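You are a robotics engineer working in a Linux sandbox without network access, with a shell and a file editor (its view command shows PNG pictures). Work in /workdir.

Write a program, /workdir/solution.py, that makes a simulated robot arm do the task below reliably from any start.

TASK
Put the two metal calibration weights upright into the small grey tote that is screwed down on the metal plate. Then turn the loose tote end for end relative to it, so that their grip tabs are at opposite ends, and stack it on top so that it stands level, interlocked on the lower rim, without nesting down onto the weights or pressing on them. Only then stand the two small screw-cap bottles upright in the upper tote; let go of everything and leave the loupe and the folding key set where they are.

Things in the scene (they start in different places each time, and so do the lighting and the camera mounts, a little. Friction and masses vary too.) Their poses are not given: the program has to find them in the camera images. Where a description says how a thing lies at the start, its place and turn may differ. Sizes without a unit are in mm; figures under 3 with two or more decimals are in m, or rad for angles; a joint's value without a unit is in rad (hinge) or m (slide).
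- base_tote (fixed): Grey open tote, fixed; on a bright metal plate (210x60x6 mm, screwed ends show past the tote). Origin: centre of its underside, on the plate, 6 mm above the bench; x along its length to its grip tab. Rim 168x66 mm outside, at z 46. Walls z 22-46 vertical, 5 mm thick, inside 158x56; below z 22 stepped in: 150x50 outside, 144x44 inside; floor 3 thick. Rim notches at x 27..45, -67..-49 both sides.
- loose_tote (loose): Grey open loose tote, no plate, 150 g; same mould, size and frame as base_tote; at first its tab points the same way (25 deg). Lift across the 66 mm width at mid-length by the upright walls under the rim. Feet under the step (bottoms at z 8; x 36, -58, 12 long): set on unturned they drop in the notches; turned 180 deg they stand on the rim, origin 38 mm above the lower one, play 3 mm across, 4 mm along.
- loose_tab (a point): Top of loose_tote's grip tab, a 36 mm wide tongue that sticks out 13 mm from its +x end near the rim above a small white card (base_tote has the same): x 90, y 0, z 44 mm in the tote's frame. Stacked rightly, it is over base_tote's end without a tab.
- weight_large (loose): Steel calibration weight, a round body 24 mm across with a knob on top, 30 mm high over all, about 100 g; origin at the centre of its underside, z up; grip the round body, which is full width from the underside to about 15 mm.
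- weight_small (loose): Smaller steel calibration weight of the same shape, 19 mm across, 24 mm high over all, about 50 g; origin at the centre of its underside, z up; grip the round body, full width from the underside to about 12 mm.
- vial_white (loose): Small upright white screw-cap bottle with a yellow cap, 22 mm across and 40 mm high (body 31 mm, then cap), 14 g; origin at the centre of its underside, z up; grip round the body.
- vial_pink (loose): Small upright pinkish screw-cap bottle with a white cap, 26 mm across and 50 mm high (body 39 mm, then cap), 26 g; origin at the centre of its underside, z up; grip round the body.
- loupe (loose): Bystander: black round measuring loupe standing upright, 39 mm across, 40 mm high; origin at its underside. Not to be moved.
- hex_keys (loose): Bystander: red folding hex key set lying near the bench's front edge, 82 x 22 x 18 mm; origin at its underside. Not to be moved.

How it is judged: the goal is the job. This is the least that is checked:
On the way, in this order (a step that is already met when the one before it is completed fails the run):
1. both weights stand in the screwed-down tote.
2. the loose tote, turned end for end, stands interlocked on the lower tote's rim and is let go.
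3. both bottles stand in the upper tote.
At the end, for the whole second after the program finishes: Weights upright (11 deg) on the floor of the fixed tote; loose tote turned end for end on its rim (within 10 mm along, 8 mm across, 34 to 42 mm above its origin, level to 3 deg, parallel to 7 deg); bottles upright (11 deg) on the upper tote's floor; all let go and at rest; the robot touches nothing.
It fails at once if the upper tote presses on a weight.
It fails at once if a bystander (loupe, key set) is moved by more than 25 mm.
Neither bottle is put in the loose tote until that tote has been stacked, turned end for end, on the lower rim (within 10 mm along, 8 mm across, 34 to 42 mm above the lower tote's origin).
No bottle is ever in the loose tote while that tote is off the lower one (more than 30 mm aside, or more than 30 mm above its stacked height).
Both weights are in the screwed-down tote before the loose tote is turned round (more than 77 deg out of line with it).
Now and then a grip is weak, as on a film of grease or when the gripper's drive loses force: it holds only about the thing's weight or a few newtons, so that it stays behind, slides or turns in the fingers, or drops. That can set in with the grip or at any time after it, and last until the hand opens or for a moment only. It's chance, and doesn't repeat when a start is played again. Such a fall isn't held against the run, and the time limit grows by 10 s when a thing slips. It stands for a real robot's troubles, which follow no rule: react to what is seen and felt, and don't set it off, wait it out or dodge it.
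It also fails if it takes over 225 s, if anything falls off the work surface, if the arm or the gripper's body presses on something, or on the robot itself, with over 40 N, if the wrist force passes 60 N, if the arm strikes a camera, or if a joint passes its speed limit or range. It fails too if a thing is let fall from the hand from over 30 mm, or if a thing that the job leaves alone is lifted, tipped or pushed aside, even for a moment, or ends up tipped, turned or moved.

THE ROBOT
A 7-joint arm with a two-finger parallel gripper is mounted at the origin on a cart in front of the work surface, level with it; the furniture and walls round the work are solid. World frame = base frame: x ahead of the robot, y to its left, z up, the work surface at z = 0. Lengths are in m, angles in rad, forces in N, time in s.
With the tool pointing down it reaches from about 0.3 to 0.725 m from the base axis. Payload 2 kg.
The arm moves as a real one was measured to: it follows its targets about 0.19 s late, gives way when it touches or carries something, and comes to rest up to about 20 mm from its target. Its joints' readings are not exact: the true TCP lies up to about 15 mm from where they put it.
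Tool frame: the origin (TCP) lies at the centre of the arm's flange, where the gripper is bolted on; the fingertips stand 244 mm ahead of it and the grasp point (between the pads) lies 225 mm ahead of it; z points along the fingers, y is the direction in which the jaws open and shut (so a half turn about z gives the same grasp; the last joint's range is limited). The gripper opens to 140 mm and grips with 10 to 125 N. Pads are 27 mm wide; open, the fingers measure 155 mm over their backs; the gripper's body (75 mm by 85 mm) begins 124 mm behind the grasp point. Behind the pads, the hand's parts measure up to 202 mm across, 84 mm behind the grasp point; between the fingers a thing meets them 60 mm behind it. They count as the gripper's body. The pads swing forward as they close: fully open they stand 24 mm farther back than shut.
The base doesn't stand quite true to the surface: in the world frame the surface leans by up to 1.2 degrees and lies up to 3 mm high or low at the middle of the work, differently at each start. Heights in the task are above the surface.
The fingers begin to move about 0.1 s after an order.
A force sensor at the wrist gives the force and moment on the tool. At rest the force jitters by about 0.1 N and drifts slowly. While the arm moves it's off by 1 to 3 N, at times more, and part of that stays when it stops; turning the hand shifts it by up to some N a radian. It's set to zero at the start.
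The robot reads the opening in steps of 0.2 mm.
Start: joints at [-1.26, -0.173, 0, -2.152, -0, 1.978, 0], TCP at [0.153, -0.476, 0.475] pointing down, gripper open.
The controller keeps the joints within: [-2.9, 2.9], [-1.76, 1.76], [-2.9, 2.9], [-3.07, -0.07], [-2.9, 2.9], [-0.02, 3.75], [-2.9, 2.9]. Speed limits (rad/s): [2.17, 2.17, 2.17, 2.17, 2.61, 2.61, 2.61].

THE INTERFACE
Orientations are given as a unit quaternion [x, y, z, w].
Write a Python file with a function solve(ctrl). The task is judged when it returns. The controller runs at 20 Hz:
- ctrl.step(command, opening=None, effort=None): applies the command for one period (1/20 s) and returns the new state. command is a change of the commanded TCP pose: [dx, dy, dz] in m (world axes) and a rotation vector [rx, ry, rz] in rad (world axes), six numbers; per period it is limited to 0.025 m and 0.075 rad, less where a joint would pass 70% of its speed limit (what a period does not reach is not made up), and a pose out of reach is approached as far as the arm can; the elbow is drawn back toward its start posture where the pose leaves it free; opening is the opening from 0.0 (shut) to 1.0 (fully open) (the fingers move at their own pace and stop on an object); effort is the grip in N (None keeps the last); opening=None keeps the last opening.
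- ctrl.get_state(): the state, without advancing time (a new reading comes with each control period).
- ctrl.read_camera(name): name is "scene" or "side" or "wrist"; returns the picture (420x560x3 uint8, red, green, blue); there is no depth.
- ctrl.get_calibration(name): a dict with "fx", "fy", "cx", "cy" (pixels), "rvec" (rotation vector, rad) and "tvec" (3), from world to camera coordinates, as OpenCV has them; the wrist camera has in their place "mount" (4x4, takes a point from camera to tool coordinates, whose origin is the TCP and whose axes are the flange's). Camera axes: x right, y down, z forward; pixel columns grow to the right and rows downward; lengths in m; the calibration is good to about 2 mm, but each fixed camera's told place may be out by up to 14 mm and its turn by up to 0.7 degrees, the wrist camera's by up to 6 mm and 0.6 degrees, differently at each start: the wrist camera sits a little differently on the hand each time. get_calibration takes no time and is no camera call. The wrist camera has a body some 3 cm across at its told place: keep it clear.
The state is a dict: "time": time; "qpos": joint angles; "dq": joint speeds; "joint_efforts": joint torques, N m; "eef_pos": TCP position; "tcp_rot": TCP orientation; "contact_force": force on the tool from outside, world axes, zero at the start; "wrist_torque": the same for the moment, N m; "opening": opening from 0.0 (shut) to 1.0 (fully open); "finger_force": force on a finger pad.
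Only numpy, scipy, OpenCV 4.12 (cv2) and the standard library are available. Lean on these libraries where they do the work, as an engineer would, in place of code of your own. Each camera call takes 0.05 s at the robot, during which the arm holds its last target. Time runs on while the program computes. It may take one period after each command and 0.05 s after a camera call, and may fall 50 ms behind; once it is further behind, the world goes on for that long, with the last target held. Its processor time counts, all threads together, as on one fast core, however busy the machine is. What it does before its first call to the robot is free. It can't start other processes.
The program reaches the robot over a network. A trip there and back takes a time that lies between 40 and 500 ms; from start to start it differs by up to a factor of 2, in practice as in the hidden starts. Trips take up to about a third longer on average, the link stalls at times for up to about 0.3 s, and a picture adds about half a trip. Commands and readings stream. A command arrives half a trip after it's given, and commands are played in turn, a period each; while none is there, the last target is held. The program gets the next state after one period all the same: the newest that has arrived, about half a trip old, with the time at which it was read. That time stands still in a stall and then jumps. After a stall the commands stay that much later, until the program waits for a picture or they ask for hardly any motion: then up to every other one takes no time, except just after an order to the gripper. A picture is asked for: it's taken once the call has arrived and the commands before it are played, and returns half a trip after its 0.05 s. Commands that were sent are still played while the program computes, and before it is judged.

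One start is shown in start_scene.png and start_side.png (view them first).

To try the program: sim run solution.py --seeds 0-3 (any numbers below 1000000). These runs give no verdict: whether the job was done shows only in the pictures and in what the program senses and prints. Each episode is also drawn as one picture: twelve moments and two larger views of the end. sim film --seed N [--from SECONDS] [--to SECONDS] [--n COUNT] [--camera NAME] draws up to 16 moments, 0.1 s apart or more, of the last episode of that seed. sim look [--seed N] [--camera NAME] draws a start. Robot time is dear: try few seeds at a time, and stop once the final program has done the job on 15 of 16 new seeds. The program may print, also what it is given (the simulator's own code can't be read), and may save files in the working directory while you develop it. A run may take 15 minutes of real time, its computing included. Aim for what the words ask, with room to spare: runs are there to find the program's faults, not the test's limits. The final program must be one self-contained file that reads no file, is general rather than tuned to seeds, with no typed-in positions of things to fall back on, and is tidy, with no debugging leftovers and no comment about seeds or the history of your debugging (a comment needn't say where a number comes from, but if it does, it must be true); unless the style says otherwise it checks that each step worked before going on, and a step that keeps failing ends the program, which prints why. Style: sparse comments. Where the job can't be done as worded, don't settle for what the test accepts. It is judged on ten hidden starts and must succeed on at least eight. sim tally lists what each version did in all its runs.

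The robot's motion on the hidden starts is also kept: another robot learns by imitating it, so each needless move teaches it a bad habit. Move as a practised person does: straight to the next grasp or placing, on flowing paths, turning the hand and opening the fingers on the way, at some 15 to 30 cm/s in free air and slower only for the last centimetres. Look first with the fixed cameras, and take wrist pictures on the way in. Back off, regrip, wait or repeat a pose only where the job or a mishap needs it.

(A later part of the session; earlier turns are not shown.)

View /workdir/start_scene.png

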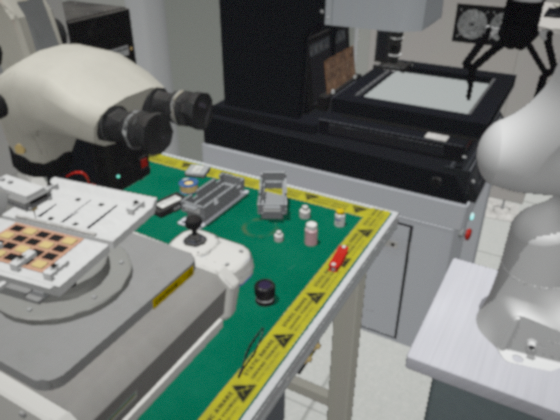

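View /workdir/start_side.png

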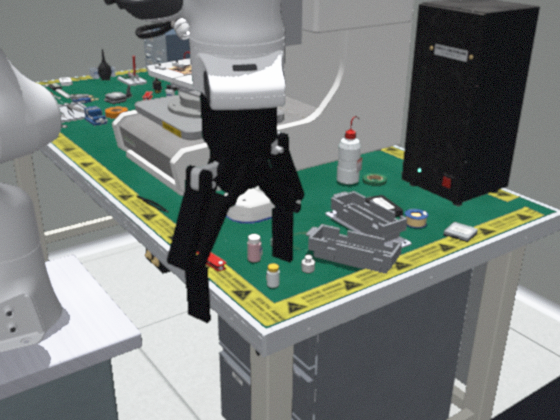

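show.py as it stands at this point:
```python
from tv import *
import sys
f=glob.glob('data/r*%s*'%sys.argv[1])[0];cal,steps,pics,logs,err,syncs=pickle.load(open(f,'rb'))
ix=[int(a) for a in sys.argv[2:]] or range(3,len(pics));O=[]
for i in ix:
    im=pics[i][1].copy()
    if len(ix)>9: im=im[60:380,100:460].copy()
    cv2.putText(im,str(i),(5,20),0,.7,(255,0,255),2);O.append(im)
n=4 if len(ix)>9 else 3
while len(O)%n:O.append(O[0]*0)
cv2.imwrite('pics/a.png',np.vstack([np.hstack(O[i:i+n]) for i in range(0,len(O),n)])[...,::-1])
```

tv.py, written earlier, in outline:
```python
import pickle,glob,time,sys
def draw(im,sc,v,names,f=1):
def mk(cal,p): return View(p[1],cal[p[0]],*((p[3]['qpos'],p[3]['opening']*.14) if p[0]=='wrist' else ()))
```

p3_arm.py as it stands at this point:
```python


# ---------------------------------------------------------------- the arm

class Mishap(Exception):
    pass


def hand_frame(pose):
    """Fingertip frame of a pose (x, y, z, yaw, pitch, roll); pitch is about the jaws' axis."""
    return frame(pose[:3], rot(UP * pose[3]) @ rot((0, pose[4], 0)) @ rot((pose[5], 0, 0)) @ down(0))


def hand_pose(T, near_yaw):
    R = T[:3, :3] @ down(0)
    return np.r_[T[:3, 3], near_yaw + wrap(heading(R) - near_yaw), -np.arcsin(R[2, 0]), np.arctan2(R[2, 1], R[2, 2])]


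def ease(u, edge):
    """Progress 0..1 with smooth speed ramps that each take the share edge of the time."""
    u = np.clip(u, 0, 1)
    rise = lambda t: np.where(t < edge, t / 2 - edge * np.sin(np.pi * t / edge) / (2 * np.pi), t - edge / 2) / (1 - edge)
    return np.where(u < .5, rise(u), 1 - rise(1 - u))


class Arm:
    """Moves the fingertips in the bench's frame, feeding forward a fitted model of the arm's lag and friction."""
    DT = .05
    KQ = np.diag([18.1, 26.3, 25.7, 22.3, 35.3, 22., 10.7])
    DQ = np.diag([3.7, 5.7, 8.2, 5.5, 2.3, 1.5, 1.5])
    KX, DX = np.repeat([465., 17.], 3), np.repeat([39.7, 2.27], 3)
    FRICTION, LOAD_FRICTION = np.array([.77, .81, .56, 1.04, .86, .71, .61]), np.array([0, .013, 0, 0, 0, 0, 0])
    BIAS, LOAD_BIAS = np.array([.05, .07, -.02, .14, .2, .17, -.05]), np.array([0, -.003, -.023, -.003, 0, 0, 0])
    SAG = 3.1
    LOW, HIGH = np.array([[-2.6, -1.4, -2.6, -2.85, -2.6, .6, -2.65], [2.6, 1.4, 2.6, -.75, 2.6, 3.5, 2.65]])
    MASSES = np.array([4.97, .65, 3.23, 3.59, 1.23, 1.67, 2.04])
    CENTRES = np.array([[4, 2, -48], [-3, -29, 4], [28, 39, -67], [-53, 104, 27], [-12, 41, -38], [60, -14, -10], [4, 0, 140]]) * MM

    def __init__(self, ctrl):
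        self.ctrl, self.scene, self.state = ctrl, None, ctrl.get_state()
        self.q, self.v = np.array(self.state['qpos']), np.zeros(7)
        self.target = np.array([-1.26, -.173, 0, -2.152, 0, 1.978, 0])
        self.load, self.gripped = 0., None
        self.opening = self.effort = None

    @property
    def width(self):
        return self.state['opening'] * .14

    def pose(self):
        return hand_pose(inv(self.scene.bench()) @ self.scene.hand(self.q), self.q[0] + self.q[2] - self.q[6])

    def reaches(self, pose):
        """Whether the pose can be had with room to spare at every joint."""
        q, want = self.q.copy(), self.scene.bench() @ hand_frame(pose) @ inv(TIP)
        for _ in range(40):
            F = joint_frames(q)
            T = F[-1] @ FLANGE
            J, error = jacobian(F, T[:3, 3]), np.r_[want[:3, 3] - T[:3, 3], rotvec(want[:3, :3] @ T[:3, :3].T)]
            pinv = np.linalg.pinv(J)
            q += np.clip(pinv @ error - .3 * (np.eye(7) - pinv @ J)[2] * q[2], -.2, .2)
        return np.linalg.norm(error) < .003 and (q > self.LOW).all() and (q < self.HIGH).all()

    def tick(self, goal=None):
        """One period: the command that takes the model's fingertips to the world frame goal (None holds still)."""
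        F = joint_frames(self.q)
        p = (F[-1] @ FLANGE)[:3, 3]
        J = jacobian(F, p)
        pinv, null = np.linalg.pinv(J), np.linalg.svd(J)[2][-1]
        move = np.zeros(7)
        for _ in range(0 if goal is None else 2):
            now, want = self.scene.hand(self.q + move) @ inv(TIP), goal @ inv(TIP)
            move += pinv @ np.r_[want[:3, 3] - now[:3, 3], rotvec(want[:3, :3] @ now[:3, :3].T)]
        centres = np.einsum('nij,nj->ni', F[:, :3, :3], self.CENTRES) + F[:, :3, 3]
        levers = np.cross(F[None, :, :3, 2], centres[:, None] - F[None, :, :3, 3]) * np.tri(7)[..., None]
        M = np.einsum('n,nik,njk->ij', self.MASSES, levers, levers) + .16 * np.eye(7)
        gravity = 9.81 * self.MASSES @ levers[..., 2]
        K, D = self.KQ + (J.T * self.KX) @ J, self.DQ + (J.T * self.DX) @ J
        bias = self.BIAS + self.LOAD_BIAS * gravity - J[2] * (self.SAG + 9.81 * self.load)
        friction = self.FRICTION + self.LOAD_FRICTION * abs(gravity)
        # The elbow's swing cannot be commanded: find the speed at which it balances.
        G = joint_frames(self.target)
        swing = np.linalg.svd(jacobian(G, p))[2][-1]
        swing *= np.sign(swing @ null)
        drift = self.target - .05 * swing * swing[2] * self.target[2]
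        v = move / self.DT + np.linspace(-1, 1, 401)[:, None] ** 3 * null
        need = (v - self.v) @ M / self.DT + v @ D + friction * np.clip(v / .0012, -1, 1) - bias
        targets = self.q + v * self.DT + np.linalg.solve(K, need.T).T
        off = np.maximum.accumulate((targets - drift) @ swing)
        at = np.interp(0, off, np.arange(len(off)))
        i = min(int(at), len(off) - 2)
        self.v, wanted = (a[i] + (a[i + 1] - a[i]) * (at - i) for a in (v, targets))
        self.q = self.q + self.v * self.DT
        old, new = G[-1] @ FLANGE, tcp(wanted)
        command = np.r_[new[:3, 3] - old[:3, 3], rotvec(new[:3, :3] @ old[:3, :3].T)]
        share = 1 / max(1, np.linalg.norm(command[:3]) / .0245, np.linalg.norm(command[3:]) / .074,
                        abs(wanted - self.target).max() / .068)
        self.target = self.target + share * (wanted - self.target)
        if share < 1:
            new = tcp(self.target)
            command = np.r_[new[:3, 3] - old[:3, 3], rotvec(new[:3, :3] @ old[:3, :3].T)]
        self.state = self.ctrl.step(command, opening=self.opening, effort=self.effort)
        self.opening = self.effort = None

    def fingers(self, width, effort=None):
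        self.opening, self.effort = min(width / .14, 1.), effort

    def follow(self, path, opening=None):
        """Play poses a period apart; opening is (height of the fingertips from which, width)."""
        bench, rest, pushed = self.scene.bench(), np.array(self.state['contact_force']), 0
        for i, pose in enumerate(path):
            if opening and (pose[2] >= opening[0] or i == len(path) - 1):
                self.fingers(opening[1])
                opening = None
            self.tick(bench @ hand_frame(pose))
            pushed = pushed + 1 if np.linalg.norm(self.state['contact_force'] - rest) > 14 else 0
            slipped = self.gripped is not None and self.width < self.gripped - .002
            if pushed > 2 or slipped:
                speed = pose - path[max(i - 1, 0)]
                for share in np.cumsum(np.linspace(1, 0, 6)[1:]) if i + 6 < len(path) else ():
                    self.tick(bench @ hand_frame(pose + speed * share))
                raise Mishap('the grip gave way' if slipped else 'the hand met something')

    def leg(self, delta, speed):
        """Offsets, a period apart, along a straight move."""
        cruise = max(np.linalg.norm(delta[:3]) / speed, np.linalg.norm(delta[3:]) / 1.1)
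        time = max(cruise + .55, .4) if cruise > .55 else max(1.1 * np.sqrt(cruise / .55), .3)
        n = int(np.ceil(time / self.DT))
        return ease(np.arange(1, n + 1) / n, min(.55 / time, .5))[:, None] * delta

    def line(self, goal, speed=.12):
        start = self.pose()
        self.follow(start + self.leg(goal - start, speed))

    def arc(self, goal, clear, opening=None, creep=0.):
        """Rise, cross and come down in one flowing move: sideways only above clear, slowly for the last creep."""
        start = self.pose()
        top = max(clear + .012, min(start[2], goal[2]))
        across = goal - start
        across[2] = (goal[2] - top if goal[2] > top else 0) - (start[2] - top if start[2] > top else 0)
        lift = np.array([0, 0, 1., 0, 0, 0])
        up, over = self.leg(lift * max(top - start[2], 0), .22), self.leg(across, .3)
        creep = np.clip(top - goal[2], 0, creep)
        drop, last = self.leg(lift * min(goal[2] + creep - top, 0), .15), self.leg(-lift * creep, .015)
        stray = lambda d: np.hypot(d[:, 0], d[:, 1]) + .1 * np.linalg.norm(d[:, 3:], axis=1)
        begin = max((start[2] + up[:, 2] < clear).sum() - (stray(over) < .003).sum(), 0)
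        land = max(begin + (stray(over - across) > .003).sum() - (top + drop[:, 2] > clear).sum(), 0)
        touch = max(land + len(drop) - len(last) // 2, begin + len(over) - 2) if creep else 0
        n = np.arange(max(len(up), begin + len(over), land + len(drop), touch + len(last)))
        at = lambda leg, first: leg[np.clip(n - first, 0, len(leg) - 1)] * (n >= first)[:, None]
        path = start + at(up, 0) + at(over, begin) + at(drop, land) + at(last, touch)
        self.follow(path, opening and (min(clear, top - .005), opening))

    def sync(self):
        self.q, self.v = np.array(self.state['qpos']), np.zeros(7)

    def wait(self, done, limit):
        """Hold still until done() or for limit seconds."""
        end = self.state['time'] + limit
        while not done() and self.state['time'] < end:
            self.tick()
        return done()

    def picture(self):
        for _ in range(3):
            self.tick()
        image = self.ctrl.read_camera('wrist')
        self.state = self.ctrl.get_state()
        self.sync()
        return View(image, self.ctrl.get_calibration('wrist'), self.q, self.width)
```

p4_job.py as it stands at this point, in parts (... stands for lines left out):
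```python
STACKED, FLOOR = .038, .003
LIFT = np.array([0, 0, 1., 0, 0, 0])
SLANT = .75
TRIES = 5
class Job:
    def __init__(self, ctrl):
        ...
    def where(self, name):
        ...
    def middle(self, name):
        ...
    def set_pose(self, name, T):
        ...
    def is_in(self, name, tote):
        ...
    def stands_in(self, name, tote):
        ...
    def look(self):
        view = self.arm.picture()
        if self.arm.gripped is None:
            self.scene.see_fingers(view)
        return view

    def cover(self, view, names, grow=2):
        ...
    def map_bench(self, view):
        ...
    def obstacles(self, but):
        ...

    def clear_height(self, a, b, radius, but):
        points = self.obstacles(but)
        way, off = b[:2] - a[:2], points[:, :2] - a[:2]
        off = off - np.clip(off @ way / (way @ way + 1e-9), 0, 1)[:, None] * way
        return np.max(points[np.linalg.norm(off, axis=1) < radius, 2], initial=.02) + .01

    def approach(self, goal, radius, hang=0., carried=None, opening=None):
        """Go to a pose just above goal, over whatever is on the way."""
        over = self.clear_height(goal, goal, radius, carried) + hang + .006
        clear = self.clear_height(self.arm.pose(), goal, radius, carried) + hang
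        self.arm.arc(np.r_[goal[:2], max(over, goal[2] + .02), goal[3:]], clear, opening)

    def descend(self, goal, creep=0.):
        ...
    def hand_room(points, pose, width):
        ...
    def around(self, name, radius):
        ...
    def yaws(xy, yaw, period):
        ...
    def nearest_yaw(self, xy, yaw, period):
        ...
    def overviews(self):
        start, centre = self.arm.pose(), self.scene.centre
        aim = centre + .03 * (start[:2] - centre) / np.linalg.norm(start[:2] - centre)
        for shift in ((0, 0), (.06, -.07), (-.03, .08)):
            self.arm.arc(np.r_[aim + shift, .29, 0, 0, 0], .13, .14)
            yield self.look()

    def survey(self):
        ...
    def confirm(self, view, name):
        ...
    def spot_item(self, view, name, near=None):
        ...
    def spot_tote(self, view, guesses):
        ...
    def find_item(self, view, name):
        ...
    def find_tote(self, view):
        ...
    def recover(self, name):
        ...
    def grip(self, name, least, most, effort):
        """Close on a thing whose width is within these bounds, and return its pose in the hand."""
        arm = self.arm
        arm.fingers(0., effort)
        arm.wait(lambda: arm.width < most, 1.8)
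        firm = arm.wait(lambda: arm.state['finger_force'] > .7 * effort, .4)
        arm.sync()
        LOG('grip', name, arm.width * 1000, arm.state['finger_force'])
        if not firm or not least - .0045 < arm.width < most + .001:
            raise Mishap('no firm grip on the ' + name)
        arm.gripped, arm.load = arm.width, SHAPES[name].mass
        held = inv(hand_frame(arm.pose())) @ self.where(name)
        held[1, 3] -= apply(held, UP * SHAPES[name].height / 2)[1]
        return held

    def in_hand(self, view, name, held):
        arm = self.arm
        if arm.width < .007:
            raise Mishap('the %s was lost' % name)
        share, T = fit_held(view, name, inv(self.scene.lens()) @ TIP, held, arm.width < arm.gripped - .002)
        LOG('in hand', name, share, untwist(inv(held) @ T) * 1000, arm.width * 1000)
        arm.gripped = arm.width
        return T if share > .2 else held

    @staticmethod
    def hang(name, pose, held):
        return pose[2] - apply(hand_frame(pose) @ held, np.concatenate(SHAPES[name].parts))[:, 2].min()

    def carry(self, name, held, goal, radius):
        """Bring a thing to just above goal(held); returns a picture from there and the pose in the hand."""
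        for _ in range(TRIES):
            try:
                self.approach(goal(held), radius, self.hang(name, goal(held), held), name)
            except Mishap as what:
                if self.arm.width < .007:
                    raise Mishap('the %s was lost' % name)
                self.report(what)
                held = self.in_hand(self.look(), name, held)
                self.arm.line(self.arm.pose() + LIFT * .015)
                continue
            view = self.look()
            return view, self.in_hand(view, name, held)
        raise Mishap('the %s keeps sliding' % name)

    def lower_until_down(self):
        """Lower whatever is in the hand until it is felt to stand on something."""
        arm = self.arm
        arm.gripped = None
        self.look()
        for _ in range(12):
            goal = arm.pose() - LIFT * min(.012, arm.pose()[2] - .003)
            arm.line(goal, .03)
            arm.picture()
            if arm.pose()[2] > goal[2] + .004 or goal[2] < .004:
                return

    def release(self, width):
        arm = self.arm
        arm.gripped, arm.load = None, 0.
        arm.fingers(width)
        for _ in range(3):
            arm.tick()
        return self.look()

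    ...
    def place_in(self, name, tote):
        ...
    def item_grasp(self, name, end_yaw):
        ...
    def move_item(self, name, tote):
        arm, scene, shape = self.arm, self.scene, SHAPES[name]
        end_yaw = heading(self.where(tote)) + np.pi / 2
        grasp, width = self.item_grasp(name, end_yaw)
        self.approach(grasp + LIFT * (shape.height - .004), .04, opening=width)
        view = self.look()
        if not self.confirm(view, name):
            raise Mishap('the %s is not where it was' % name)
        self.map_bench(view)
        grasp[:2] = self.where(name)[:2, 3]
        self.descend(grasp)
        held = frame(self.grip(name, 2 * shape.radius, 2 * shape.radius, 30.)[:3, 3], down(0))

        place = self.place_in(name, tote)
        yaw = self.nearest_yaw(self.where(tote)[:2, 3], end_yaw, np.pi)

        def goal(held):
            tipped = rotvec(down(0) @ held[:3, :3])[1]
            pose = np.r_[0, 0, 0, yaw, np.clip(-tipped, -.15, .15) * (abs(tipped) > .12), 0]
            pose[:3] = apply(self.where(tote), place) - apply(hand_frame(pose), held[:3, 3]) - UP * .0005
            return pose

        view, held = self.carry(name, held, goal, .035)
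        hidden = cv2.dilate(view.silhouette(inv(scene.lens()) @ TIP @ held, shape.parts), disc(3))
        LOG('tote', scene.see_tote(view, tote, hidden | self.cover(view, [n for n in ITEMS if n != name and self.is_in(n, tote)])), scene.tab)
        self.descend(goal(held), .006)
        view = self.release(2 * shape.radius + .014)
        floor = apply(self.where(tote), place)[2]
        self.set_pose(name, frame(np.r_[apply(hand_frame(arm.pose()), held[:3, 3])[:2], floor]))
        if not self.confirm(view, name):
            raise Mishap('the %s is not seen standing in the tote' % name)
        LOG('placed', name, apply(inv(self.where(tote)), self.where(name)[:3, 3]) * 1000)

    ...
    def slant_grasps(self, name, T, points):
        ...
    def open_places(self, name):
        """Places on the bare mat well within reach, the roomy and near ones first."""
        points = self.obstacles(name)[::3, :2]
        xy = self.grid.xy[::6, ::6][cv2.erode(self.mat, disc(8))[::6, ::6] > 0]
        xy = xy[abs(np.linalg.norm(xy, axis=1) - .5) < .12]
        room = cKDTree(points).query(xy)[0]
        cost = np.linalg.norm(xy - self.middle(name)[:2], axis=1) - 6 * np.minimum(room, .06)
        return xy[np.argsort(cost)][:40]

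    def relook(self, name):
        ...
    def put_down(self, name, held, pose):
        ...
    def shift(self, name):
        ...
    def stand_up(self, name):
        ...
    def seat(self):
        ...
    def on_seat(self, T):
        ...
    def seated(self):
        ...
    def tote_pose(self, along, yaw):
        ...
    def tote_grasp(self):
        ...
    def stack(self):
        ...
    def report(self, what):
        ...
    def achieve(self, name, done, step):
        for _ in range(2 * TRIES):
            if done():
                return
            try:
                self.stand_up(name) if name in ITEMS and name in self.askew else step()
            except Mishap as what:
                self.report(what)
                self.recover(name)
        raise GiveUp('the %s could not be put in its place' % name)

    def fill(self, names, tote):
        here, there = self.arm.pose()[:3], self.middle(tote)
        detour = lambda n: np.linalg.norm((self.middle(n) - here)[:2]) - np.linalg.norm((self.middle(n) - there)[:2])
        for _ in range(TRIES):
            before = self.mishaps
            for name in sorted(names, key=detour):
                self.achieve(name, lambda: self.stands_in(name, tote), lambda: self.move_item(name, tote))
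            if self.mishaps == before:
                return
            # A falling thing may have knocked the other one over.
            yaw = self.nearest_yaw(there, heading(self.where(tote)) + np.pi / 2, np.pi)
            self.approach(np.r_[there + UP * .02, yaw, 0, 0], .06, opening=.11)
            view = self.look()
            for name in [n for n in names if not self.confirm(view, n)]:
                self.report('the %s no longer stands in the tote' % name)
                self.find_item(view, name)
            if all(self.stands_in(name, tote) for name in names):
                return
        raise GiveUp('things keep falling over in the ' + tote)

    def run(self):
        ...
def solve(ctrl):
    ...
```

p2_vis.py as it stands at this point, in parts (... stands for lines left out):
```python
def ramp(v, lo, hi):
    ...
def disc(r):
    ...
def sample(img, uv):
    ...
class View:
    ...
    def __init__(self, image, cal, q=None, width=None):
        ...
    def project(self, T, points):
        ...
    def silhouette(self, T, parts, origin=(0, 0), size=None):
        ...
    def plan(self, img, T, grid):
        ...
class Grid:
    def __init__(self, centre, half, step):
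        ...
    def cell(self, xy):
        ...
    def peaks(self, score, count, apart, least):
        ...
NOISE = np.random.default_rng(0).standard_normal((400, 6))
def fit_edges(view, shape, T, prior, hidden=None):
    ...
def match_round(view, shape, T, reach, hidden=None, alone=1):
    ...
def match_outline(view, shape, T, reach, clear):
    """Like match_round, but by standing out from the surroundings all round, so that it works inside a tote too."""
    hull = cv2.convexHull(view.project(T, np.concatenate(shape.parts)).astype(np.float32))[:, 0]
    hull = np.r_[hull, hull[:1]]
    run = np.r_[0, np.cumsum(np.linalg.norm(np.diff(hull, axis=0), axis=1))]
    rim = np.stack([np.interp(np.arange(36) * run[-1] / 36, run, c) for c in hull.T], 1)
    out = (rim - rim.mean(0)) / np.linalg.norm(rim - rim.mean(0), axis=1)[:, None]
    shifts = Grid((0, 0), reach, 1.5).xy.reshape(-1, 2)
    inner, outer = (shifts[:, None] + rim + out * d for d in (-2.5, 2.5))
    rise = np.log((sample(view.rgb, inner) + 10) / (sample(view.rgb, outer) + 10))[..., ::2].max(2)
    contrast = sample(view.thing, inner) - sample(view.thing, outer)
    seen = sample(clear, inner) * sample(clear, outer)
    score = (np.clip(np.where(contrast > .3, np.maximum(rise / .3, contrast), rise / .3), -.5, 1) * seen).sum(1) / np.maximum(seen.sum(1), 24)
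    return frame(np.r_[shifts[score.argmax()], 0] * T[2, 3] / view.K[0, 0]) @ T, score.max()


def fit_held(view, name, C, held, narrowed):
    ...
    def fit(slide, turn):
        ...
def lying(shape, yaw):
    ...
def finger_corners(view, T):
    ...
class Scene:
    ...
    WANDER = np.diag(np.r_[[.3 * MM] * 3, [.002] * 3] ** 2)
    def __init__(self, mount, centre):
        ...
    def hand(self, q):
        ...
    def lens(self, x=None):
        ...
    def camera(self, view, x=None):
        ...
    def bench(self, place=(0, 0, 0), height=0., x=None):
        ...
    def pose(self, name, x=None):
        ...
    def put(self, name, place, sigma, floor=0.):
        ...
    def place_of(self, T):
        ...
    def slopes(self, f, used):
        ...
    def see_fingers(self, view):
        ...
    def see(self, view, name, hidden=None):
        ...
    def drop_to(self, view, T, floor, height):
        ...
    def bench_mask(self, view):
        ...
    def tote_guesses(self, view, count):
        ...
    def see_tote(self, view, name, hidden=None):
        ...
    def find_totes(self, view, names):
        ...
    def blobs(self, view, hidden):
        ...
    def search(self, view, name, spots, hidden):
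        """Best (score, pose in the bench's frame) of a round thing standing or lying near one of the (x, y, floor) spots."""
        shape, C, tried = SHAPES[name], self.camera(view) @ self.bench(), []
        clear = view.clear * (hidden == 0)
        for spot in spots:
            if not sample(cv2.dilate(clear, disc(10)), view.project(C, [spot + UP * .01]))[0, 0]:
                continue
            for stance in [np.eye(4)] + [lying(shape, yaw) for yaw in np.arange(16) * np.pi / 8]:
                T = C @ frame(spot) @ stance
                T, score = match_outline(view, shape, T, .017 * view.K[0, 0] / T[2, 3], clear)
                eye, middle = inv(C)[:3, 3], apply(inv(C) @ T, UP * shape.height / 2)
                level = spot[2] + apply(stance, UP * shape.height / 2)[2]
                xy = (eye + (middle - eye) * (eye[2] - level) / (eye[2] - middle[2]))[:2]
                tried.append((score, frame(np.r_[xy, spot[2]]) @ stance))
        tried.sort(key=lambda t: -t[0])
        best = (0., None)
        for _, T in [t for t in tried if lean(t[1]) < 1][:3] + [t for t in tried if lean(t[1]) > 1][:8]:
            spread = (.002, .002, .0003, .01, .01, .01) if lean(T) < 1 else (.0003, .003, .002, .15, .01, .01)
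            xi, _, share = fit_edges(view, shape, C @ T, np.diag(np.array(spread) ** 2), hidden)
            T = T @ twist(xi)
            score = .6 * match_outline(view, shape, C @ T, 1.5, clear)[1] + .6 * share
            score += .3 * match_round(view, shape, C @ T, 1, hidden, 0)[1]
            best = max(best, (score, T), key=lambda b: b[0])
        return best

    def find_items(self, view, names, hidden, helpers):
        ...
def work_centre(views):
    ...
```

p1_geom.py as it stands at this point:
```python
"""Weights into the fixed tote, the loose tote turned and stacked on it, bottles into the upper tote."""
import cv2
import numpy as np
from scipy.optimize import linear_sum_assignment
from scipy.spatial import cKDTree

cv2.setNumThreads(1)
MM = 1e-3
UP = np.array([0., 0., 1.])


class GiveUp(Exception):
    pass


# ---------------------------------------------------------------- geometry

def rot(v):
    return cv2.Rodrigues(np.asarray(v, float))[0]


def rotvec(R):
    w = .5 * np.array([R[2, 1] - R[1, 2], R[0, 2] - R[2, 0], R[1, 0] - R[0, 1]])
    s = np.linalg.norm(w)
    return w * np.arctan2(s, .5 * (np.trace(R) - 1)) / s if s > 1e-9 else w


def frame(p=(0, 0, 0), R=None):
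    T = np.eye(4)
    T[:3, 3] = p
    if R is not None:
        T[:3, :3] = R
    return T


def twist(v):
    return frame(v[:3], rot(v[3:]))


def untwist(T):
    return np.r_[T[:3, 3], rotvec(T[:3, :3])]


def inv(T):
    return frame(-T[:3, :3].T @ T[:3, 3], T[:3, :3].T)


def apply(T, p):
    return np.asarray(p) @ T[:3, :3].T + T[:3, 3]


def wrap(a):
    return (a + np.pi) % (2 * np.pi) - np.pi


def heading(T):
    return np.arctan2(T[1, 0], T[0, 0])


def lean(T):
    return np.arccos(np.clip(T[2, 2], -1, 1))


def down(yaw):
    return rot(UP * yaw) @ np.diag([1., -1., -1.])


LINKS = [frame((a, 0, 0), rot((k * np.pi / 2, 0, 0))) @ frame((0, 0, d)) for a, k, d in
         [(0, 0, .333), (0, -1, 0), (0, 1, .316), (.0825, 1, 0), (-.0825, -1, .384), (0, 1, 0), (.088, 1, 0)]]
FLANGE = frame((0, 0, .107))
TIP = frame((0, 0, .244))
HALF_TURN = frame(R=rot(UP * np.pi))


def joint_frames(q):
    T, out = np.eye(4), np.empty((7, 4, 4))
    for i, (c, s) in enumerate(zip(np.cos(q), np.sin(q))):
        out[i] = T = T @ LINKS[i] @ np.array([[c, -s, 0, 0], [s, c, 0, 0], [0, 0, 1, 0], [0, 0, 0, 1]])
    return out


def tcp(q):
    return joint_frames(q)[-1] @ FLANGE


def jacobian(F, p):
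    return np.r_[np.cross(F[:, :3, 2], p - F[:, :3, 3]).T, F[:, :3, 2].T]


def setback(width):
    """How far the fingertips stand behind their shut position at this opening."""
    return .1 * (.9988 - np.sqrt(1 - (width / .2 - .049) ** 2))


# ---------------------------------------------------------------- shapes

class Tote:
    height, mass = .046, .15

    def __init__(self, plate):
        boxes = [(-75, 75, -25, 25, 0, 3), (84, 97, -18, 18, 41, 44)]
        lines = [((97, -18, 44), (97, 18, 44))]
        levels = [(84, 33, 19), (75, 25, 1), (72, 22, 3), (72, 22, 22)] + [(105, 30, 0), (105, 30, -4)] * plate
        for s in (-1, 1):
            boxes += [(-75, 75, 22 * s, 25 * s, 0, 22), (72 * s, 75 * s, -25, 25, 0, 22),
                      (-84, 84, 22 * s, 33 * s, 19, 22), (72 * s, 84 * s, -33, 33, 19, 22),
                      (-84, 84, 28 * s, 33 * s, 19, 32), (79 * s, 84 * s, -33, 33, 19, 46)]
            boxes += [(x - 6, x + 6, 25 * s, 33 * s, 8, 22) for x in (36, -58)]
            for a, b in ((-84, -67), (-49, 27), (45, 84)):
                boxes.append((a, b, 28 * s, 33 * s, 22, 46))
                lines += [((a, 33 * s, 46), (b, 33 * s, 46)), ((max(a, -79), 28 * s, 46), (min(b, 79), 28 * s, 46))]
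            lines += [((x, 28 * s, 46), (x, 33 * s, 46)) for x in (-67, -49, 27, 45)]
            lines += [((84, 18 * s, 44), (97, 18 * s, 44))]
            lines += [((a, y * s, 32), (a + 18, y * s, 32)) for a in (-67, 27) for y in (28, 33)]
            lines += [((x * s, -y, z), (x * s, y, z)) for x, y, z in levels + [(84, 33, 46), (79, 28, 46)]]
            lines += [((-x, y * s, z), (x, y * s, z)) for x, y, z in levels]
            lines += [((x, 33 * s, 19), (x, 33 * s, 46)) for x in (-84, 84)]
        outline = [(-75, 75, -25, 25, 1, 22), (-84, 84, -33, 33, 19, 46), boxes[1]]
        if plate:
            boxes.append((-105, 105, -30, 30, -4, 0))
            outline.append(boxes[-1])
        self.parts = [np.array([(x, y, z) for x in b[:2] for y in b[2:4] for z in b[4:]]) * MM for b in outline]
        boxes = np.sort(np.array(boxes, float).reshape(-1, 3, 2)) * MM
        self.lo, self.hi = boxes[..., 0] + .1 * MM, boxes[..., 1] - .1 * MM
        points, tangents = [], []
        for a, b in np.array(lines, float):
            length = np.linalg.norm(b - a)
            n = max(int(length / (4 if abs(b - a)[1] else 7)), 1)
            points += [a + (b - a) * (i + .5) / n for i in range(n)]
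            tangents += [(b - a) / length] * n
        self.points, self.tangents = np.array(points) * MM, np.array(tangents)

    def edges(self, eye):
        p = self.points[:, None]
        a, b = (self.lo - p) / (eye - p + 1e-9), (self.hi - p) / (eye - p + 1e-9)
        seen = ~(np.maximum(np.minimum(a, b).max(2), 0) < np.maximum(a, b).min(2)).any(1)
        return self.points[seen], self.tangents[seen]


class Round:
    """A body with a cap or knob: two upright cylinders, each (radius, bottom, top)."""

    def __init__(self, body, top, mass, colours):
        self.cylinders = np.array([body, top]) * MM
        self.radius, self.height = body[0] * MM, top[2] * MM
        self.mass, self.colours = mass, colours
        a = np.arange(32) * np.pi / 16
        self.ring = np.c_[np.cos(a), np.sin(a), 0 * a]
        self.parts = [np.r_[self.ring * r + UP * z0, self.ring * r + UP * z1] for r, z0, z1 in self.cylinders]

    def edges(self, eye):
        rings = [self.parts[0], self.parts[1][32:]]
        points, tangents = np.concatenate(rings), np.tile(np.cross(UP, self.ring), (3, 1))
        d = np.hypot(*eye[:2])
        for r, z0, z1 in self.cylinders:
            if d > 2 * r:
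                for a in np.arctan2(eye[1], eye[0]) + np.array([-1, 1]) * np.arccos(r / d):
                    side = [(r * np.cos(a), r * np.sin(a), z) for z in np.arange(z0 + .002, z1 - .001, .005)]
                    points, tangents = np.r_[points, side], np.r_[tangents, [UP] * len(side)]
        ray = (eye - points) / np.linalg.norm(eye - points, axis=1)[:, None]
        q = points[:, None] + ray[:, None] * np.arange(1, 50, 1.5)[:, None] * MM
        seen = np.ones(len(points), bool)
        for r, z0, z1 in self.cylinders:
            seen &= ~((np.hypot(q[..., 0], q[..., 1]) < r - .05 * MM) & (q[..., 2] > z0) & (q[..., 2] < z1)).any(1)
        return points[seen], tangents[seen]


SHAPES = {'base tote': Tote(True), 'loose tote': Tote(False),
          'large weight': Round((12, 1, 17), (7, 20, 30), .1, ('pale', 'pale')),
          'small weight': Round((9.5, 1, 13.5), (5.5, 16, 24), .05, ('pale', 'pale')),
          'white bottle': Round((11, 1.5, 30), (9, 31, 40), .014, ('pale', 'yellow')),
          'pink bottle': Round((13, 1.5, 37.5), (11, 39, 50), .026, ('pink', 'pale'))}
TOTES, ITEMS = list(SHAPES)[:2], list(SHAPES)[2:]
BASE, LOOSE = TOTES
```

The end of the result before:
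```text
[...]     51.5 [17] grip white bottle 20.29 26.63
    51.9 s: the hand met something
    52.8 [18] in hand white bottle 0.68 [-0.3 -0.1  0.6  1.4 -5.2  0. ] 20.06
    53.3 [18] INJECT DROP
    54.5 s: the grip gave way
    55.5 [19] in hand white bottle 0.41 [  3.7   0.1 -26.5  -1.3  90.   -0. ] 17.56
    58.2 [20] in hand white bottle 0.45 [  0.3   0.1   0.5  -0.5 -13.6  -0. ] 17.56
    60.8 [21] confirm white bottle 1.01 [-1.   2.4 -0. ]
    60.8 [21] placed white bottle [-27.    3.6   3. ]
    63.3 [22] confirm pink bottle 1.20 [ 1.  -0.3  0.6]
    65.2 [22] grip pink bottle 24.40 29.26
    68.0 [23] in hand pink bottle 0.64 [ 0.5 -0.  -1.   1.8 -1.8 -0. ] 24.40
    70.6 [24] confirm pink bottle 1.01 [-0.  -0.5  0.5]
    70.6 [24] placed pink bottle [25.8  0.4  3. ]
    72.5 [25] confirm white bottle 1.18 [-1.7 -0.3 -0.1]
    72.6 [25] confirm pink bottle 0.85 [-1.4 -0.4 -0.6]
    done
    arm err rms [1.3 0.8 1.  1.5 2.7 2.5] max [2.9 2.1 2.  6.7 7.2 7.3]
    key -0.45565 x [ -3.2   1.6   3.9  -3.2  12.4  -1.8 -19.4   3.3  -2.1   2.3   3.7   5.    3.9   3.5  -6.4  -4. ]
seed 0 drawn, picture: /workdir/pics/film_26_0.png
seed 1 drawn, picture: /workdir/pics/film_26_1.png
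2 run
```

```bash
cd /workdir; python3 show.py 43988 4 5 6 7 8 10 11 23 24; sim film --seed 0 --from 78 --to 86 --n 12 --camera wrist;  python3 -c "
from tv import *
cal,steps,pics,logs,err,syncs=pickle.load(open('data/r-0.43988.pkl','rb'))
for s in steps[-150::3]: q=s[3];s=s[2];print('%.2f'%s['time'],(tcp(q)@TIP)[:3,3]*1000,(tcp(s['qpos'])@TIP)[:3,3]*1000,s['contact_force'],'%.1f %.1f'%(s['opening']*140,s['finger_force']))
F=np.array([np.linalg.norm(s[2]['contact_force']) for s in steps]);print([(round(steps[i][2]['time'],1),round(F[i])) for i in np.nonzero(F>10)[0]])
"
```

View /workdir/pics/a.png

```text
picture: /workdir/pics/part_0_0.png
74.13 [499.73 -59.43 119.92] [519.1  -80.23 101.18] [-2.08 -4.34  0.24] 82.1 0.0
74.29 [492.61 -51.62 119.89] [518.39 -78.41 118.82] [-1.58 -4.46  1.28] 55.4 0.0
74.38 [485.49 -43.82 119.86] [515.96 -75.12 121.58] [-2.52 -5.26  0.51] 44.0 0.0
74.58 [478.37 -36.03 119.83] [505.45 -65.42 118.72] [-2.72 -3.35  0.45] 44.0 0.0
74.73 [471.24 -28.23 119.8 ] [498.67 -58.87 118.86] [-2.81 -3.37 -0.3 ] 44.0 0.0
74.90 [464.11 -20.44 119.77] [492.24 -51.87 119.9 ] [-3.   -2.49 -0.32] 44.0 0.0
75.03 [457.45 -13.14 119.23] [487.55 -46.76 120.15] [-3.38 -3.37 -0.43] 44.0 0.0
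75.18 [453.06  -8.14 112.93] [481.28 -39.56 119.8 ] [-3.49 -2.33 -0.18] 44.0 0.0
75.34 [451.57  -6.08  99.19] [474.1  -30.93 119.66] [-3.12 -1.55  0.26] 44.0 0.0
75.42 [451.62  -5.69  85.45] [470.61 -26.9  119.71] [-2.66 -1.77  0.42] 44.0 0.0
75.64 [451.7   -5.57  79.17] [460.12 -15.34 119.92] [-2.57 -1.36  0.57] 44.0 0.0
75.79 [451.71  -5.56  78.66] [455.05  -9.44 117.66] [-2.67  0.03  1.  ] 44.0 0.0
76.93 [452.11  -5.21  78.32] [452.14  -5.16  78.38] [-2.86 -0.6  -0.14] 44.0 0.0
77.07 [451.59  -5.22  75.17] [452.13  -5.12  78.38] [-2.99 -0.53 -0.07] 44.0 0.0
77.21 [451.6   -5.02  63.81] [452.14  -5.14  78.39] [-2.85 -0.52 -0.16] 44.0 0.0
77.36 [451.84  -4.65  45.45] [452.12  -5.14  78.37] [-2.71 -0.68 -0.18] 44.0 0.0
77.53 [452.07  -4.27  27.1 ] [452.86  -5.09  78.1 ] [-2.76 -0.51  0.56] 44.0 0.0
77.68 [452.21  -4.02  15.74] [452.58  -5.02  74.42] [-3.14 -0.58  0.2 ] 44.0 0.0
77.81 [452.25  -3.94  12.6 ] [453.13  -5.06  67.55] [-2.68 -0.91  0.92] 44.0 0.0
77.97 [452.25  -3.93  12.54] [453.12  -4.99  48.69] [-2.46 -0.75  0.65] 44.0 0.0
78.12 [452.25  -3.93  12.54] [452.32  -4.76  28.93] [-3.05 -0.35 -0.26] 44.0 0.0
78.28 [452.25  -3.93  12.54] [451.88  -4.53  15.52] [-2.5  -0.67 -0.91] 44.0 0.0
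78.41 [452.25  -3.93  12.54] [452.18  -4.41  12.65] [-2.67 -0.44 -0.28] 44.0 0.0
78.58 [452.25  -3.93  12.54] [452.7   -4.12  12.76] [-2.7  -0.85  0.18] 27.8 0.0
78.73 [452.83  -4.08  13.45] [452.91  -4.01  13.01] [-2.92 -0.55 -0.6 ] 24.2 29.5
78.88 [452.74  -4.19  20.63] [452.9   -3.98  12.99] [-2.91 -0.58 -0.49] 24.2 29.5
78.88 [452.51  -4.56  39.86] [452.9   -3.98  12.99] [-2.91 -0.58 -0.49] 24.2 29.5
79.17 [452.16  -5.13  68.26] [452.91  -3.95  13.  ] [-2.89 -0.47 -0.19] 24.2 29.5
79.33 [451.81  -5.68  96.67] [452.96  -3.95  13.16] [-2.88 -0.74 -0.3 ] 24.2 29.5
79.44 [454.09  -7.67 115.89] [453.18  -3.91  13.81] [-2.71 -0.58 -0.2 ] 24.2 29.5
79.61 [468.18 -17.08 123.15] [452.51  -3.97  17.61] [-2.83 -0.68 -1.14] 32.1 0.0
79.78 [492.76 -33.14 123.67] [452.23  -4.11  36.89] [-2.89 -1.18 -0.67] 29.9 0.0
79.92 [515.   -47.58 119.14] [452.87  -4.41  64.07] [-2.37 -0.07 -0.68] 22.6 30.7
80.05 [524.66 -53.87 118.03] [453.87  -4.85  89.98] [-1.95 -1.57 -0.23] 22.6 30.7
80.19 [525.43 -54.37 118.03] [454.98  -5.6  112.84] [-3.84 -0.7   0.17] 22.6 30.7
81.51 [509.42 -46.38 124.69] [509.34 -46.32 124.7 ] [-9.1   1.27  5.06] 22.6 31.7
81.64 [513.56 -48.93 123.12] [509.33 -46.33 124.69] [-9.31  1.26  5.17] 22.6 31.7
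81.82 [521.15 -53.44 114.04] [509.33 -46.33 124.69] [-9.33  1.15  5.27] 22.6 31.7
81.96 [523.39 -54.46  97.46] [509.34 -46.33 124.7 ] [-9.24  1.3   5.12] 22.6 31.7
82.12 [523.6  -54.22  80.74] [506.12 -46.07 124.56] [-5.49 -0.4  -0.24] 22.6 30.8
82.25 [523.72 -54.08  70.79] [509.06 -47.44 124.58] [-8.59  1.76  7.83] 22.6 33.9
82.37 [523.76 -54.03  67.56] [509.1  -47.86 124.41] [-11.13   1.57  17.97] 22.6 39.5
82.58 [523.79 -54.    65.75] [498.55 -46.08 115.81] [-16.52   2.32  16.91] 22.6 37.4
82.71 [523.8  -53.99  64.73] [487.08 -44.07 100.39] [-19.69   3.28  47.82] 22.6 59.5
82.87 [523.8  -53.99  64.62] [487.21 -44.06 101.17] [-17.12   2.48  23.91] 22.6 41.4
83.83 [487.19 -44.06 101.04] [487.19 -44.06 101.05] [-17.75   2.61  26.78] 22.6 42.8
83.92 [487.19 -44.06 100.37] [487.18 -44.06 101.05] [-17.93   2.67  26.65] 22.6 42.8
84.08 [487.22 -44.02  98.03] [487.2  -44.07 101.06] [-17.93   2.53  26.92] 22.6 42.8
84.24 [487.27 -43.97  94.41] [487.19 -44.07 101.05] [-17.92   2.57  26.66] 22.6 42.8
84.40 [487.31 -43.93  91.08] [486.64 -43.99 101.65] [-8.76  1.41  9.07] 22.6 34.9
[(81.5, 10), (81.5, 11), (81.6, 11), (81.6, 11), (81.7, 11), (81.7, 11), (81.8, 11), (81.9, 11), (81.9, 11), (82.0, 11), (82.0, 10), (82.2, 12), (82.3, 14), (82.3, 18), (82.4, 21), (82.5, 28), (82.5, 24), (82.6, 24), (82.6, 22), (82.7, 21), (82.7, 52), (82.8, 29), (82.8, 29), (82.9, 30), (82.9, 30), (83.0, 30), (83.8, 32), (83.8, 32), (83.9, 32), (83.9, 32), (84.0, 32), (84.0, 32), (84.1, 32), (84.2, 32), (84.2, 32), (84.2, 32), (84.3, 32), (84.3, 24), (84.4, 13), (84.5, 10)]
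```

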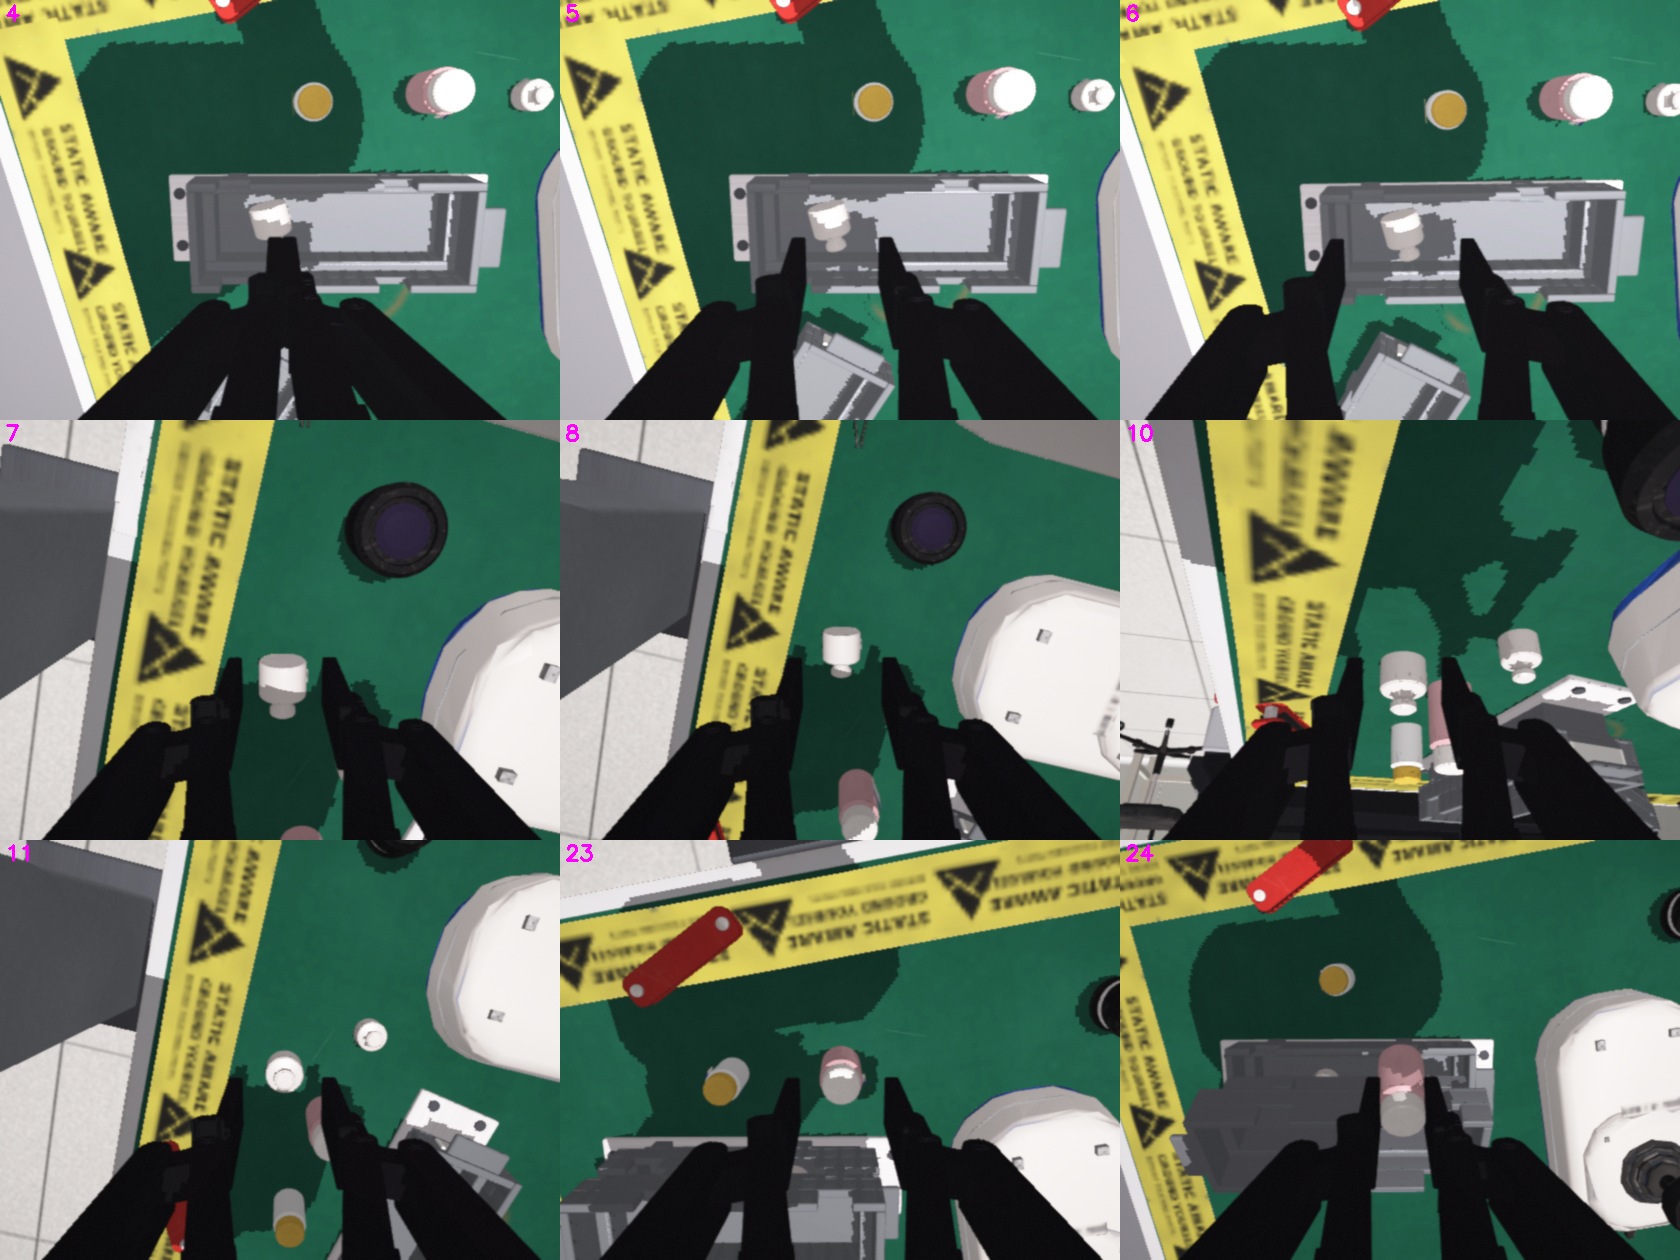

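```bash
cd /workdir; python3 - <<'E'
s=open('p3_arm.py').read()
s=s.replace("        bench, rest, pushed = self.scene.bench(), np.array(self.state['contact_force']), 0\n","        bench, pushed = self.scene.bench(), 0\n")
s=s.replace("self.state['contact_force'] - rest) > 14","self.state['contact_force'] - self.rest) > 14")
s=s.replace("            slipped = self.gripped is not None and self.width < self.gripped - .002\n            if pushed > 2 or slipped:","            if pushed > 2 and pose[2] <= path[max(i - 1, 0)][2] + .0005 or self.narrowed():")
s=s.replace("if slipped else","if self.narrowed() else")
s=s.replace("    def pose(self):","""    def narrowed(self):
        return self.gripped is not None and self.width < self.gripped - .0011

    def pose(self):""")
s=s.replace("""        self.q, self.v = np.array(self.state['qpos']), np.zeros(7)

""","""        \"\"\"Restart the model from the readings, once the arm is at rest.\"\"\"
        expected = self.scene.hand(self.q)
        self.q, self.v = np.array(self.state['qpos']), np.zeros(7)
        self.short = (self.scene.hand(self.q) - expected)[:3, 3]

""")
s=s.replace("""        self.sync()
        return View""","""        self.sync()
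        if np.linalg.norm(self.state['contact_force']) < 8:
            self.rest = np.array(self.state['contact_force'])
        return View""")
s=s.replace("        self.opening = self.effort = None\n\n    @property","        self.rest, self.short = np.zeros((2, 3))\n        self.opening = self.effort = None\n\n    @property")
open('p3_arm.py','w').write(s)
s=open('p4_job.py').read()
s=s.replace("held, arm.width < arm.gripped - .002)","held, arm.narrowed())")
s=s.replace("""        arm.gripped, arm.load = arm.width, SHAPES[name].mass
""","""        arm.tick()
        arm.gripped, arm.load = arm.width, SHAPES[name].mass
""")
s=s.replace("def approach(self, goal, radius, hang=0., carried=None, opening=None):","def approach(self, goal, radius, hang=0., carried=None, opening=None, spare=0.):").replace("goal, radius, carried) + hang\n","goal, radius, carried) + hang + spare\n")
a=s.index("        for _ in range(TRIES):\n            try:\n                self.approach(goal(held)");b=s.index("        raise Mishap('the %s keeps sliding'")
s=s[:a]+'''        arm = self.arm
        for _ in range(TRIES):
            hang = self.hang(name, goal(held), held)
            try:
                # The spare height lets the thing pass over the rest even if it slides to the fingertips.
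                self.approach(goal(held), radius, hang, name, spare=max(SHAPES[name].height - hang - .019, 0))
                view = self.look()
                if np.linalg.norm(arm.short) < .009:
                    return view, self.in_hand(view, name, held)
                self.report('the %s is caught on something' % name)
            except Mishap as what:
                if arm.width < .007:
                    raise Mishap('the %s was lost' % name)
                self.report(what)
                view = self.look()
            held = self.in_hand(view, name, held)
            arm.line(arm.pose() + LIFT * .015)
'''+s[b:]
s=s.replace("""            if arm.pose()[2] > goal[2] + .004 or goal[2] < .004:""","""            if arm.short[2] > .004 or goal[2] < .004:""")
s=s.replace("""        self.look()
        for _ in range(12):
            goal =""","""        arm.picture()
        for _ in range(12 if arm.short[2] < .004 else 0):
            goal =""")
a=s.index("        LOG('tote', scene.see_tote");b=s.index("        self.descend(goal(held), .006)")
s=s[:a]+'''        hidden |= self.cover(view, [n for n in ITEMS if n != name and self.is_in(n, tote)])
        share = scene.see_tote(view, tote, hidden)
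        LOG('tote', share, scene.tab)
        if share < .2 and tote == LOOSE:
            self.report('the upper tote is not where it was')
            self.put_down(name, held, grasp)
            self.find_tote(self.look())
            return self.achieve(LOOSE, self.seated, self.stack)
'''+s[b:]
a=s.index("        for _ in range(2 * TRIES):");b=s.index("        raise GiveUp('the %s could not")
s=s[:a]+'''        lost = False
        for _ in range(2 * TRIES):
            try:
                if lost:
                    self.recover(name)
                    lost = False
                if done():
                    return
                if name in ITEMS and name in self.askew:
                    self.stand_up(name)
                else:
                    step()
            except Mishap as what:
                self.report(what)
                lost = True
'''+s[b:]
s=s.replace("6 * np.minimum(room, .06)","6 * np.minimum(room, .045) + np.linalg.norm(xy - self.scene.centre, axis=1)")
open('p4_job.py','w').write(s)
s=open('p2_vis.py').read()
s=s.replace("""        for spot in spots:
            if not sample(cv2.dilate(clear, disc(10)), view""","""        in_sight = cv2.dilate(clear, np.ones((21, 21), np.uint8))
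        for spot in spots:
            if not sample(in_sight, view""")
s=s.replace("""    shifts = Grid((0, 0), reach, 1.5).xy.reshape(-1, 2)
""","""    shifts = Grid((0, 0), reach, max(reach / 9, 1.5)).xy.reshape(-1, 2)
""")
open('p2_vis.py','w').write(s)
E
cat > tk.py <<'E'
from tv import *
import re
V=[]
for f in sorted(glob.glob('data/r*')):
    cal,steps,pics,logs,err,syncs=pickle.load(open(f,'rb'))
    for l in logs:
        m=re.match(r'\S+ \[(\d+)\] placed (\w+ weight)',l)
        if m and len(pics)>int(m[1])+1:
            i=int(m[1]);p=pics[i];sc=Scene(cal['wrist']['mount'],p[4][3]);sc.x,sc.P,sc.floor=pics[i+1][4][:3];v=mk(cal,p);V.append((m[2],v,sc.camera(v)@sc.pose(m[2])))
for n,r,h in(('large weight',12,30),('small weight',9.5,24)):
  k=r/12
  for bt in (16,17,18,19):
    print(n,bt,[round(float(np.mean([fit_edges(v,Round((r,1,bt*k),(kr*k,h*.7,h*kh),0,0),T,np.diag(np.array([.001,.001,.0005,.005,.005,.005])**2))[2] for m,v,T in V if m==n])),3) for kr in (5.5,6,6.5,7) for kh in (.93,1)])
E
export OMP_NUM_THREADS=1 OPENBLAS_NUM_THREADS=1; python3 tk.py
```

```text
large weight 16 [0.328, 0.324, 0.332, 0.341, 0.373, 0.359, 0.384, 0.368]
large weight 17 [0.354, 0.348, 0.367, 0.351, 0.409, 0.396, 0.394, 0.399]
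large weight 18 [0.366, 0.35, 0.393, 0.366, 0.406, 0.402, 0.389, 0.409]
large weight 19 [0.323, 0.308, 0.355, 0.325, 0.346, 0.361, 0.346, 0.355]
small weight 16 [0.346, 0.354, 0.356, 0.38, 0.394, 0.399, 0.413, 0.401]
small weight 17 [0.379, 0.368, 0.399, 0.375, 0.4, 0.429, 0.392, 0.447]
small weight 18 [0.409, 0.378, 0.42, 0.389, 0.397, 0.426, 0.395, 0.448]
small weight 19 [0.391, 0.351, 0.38, 0.367, 0.356, 0.384, 0.381, 0.398]
```

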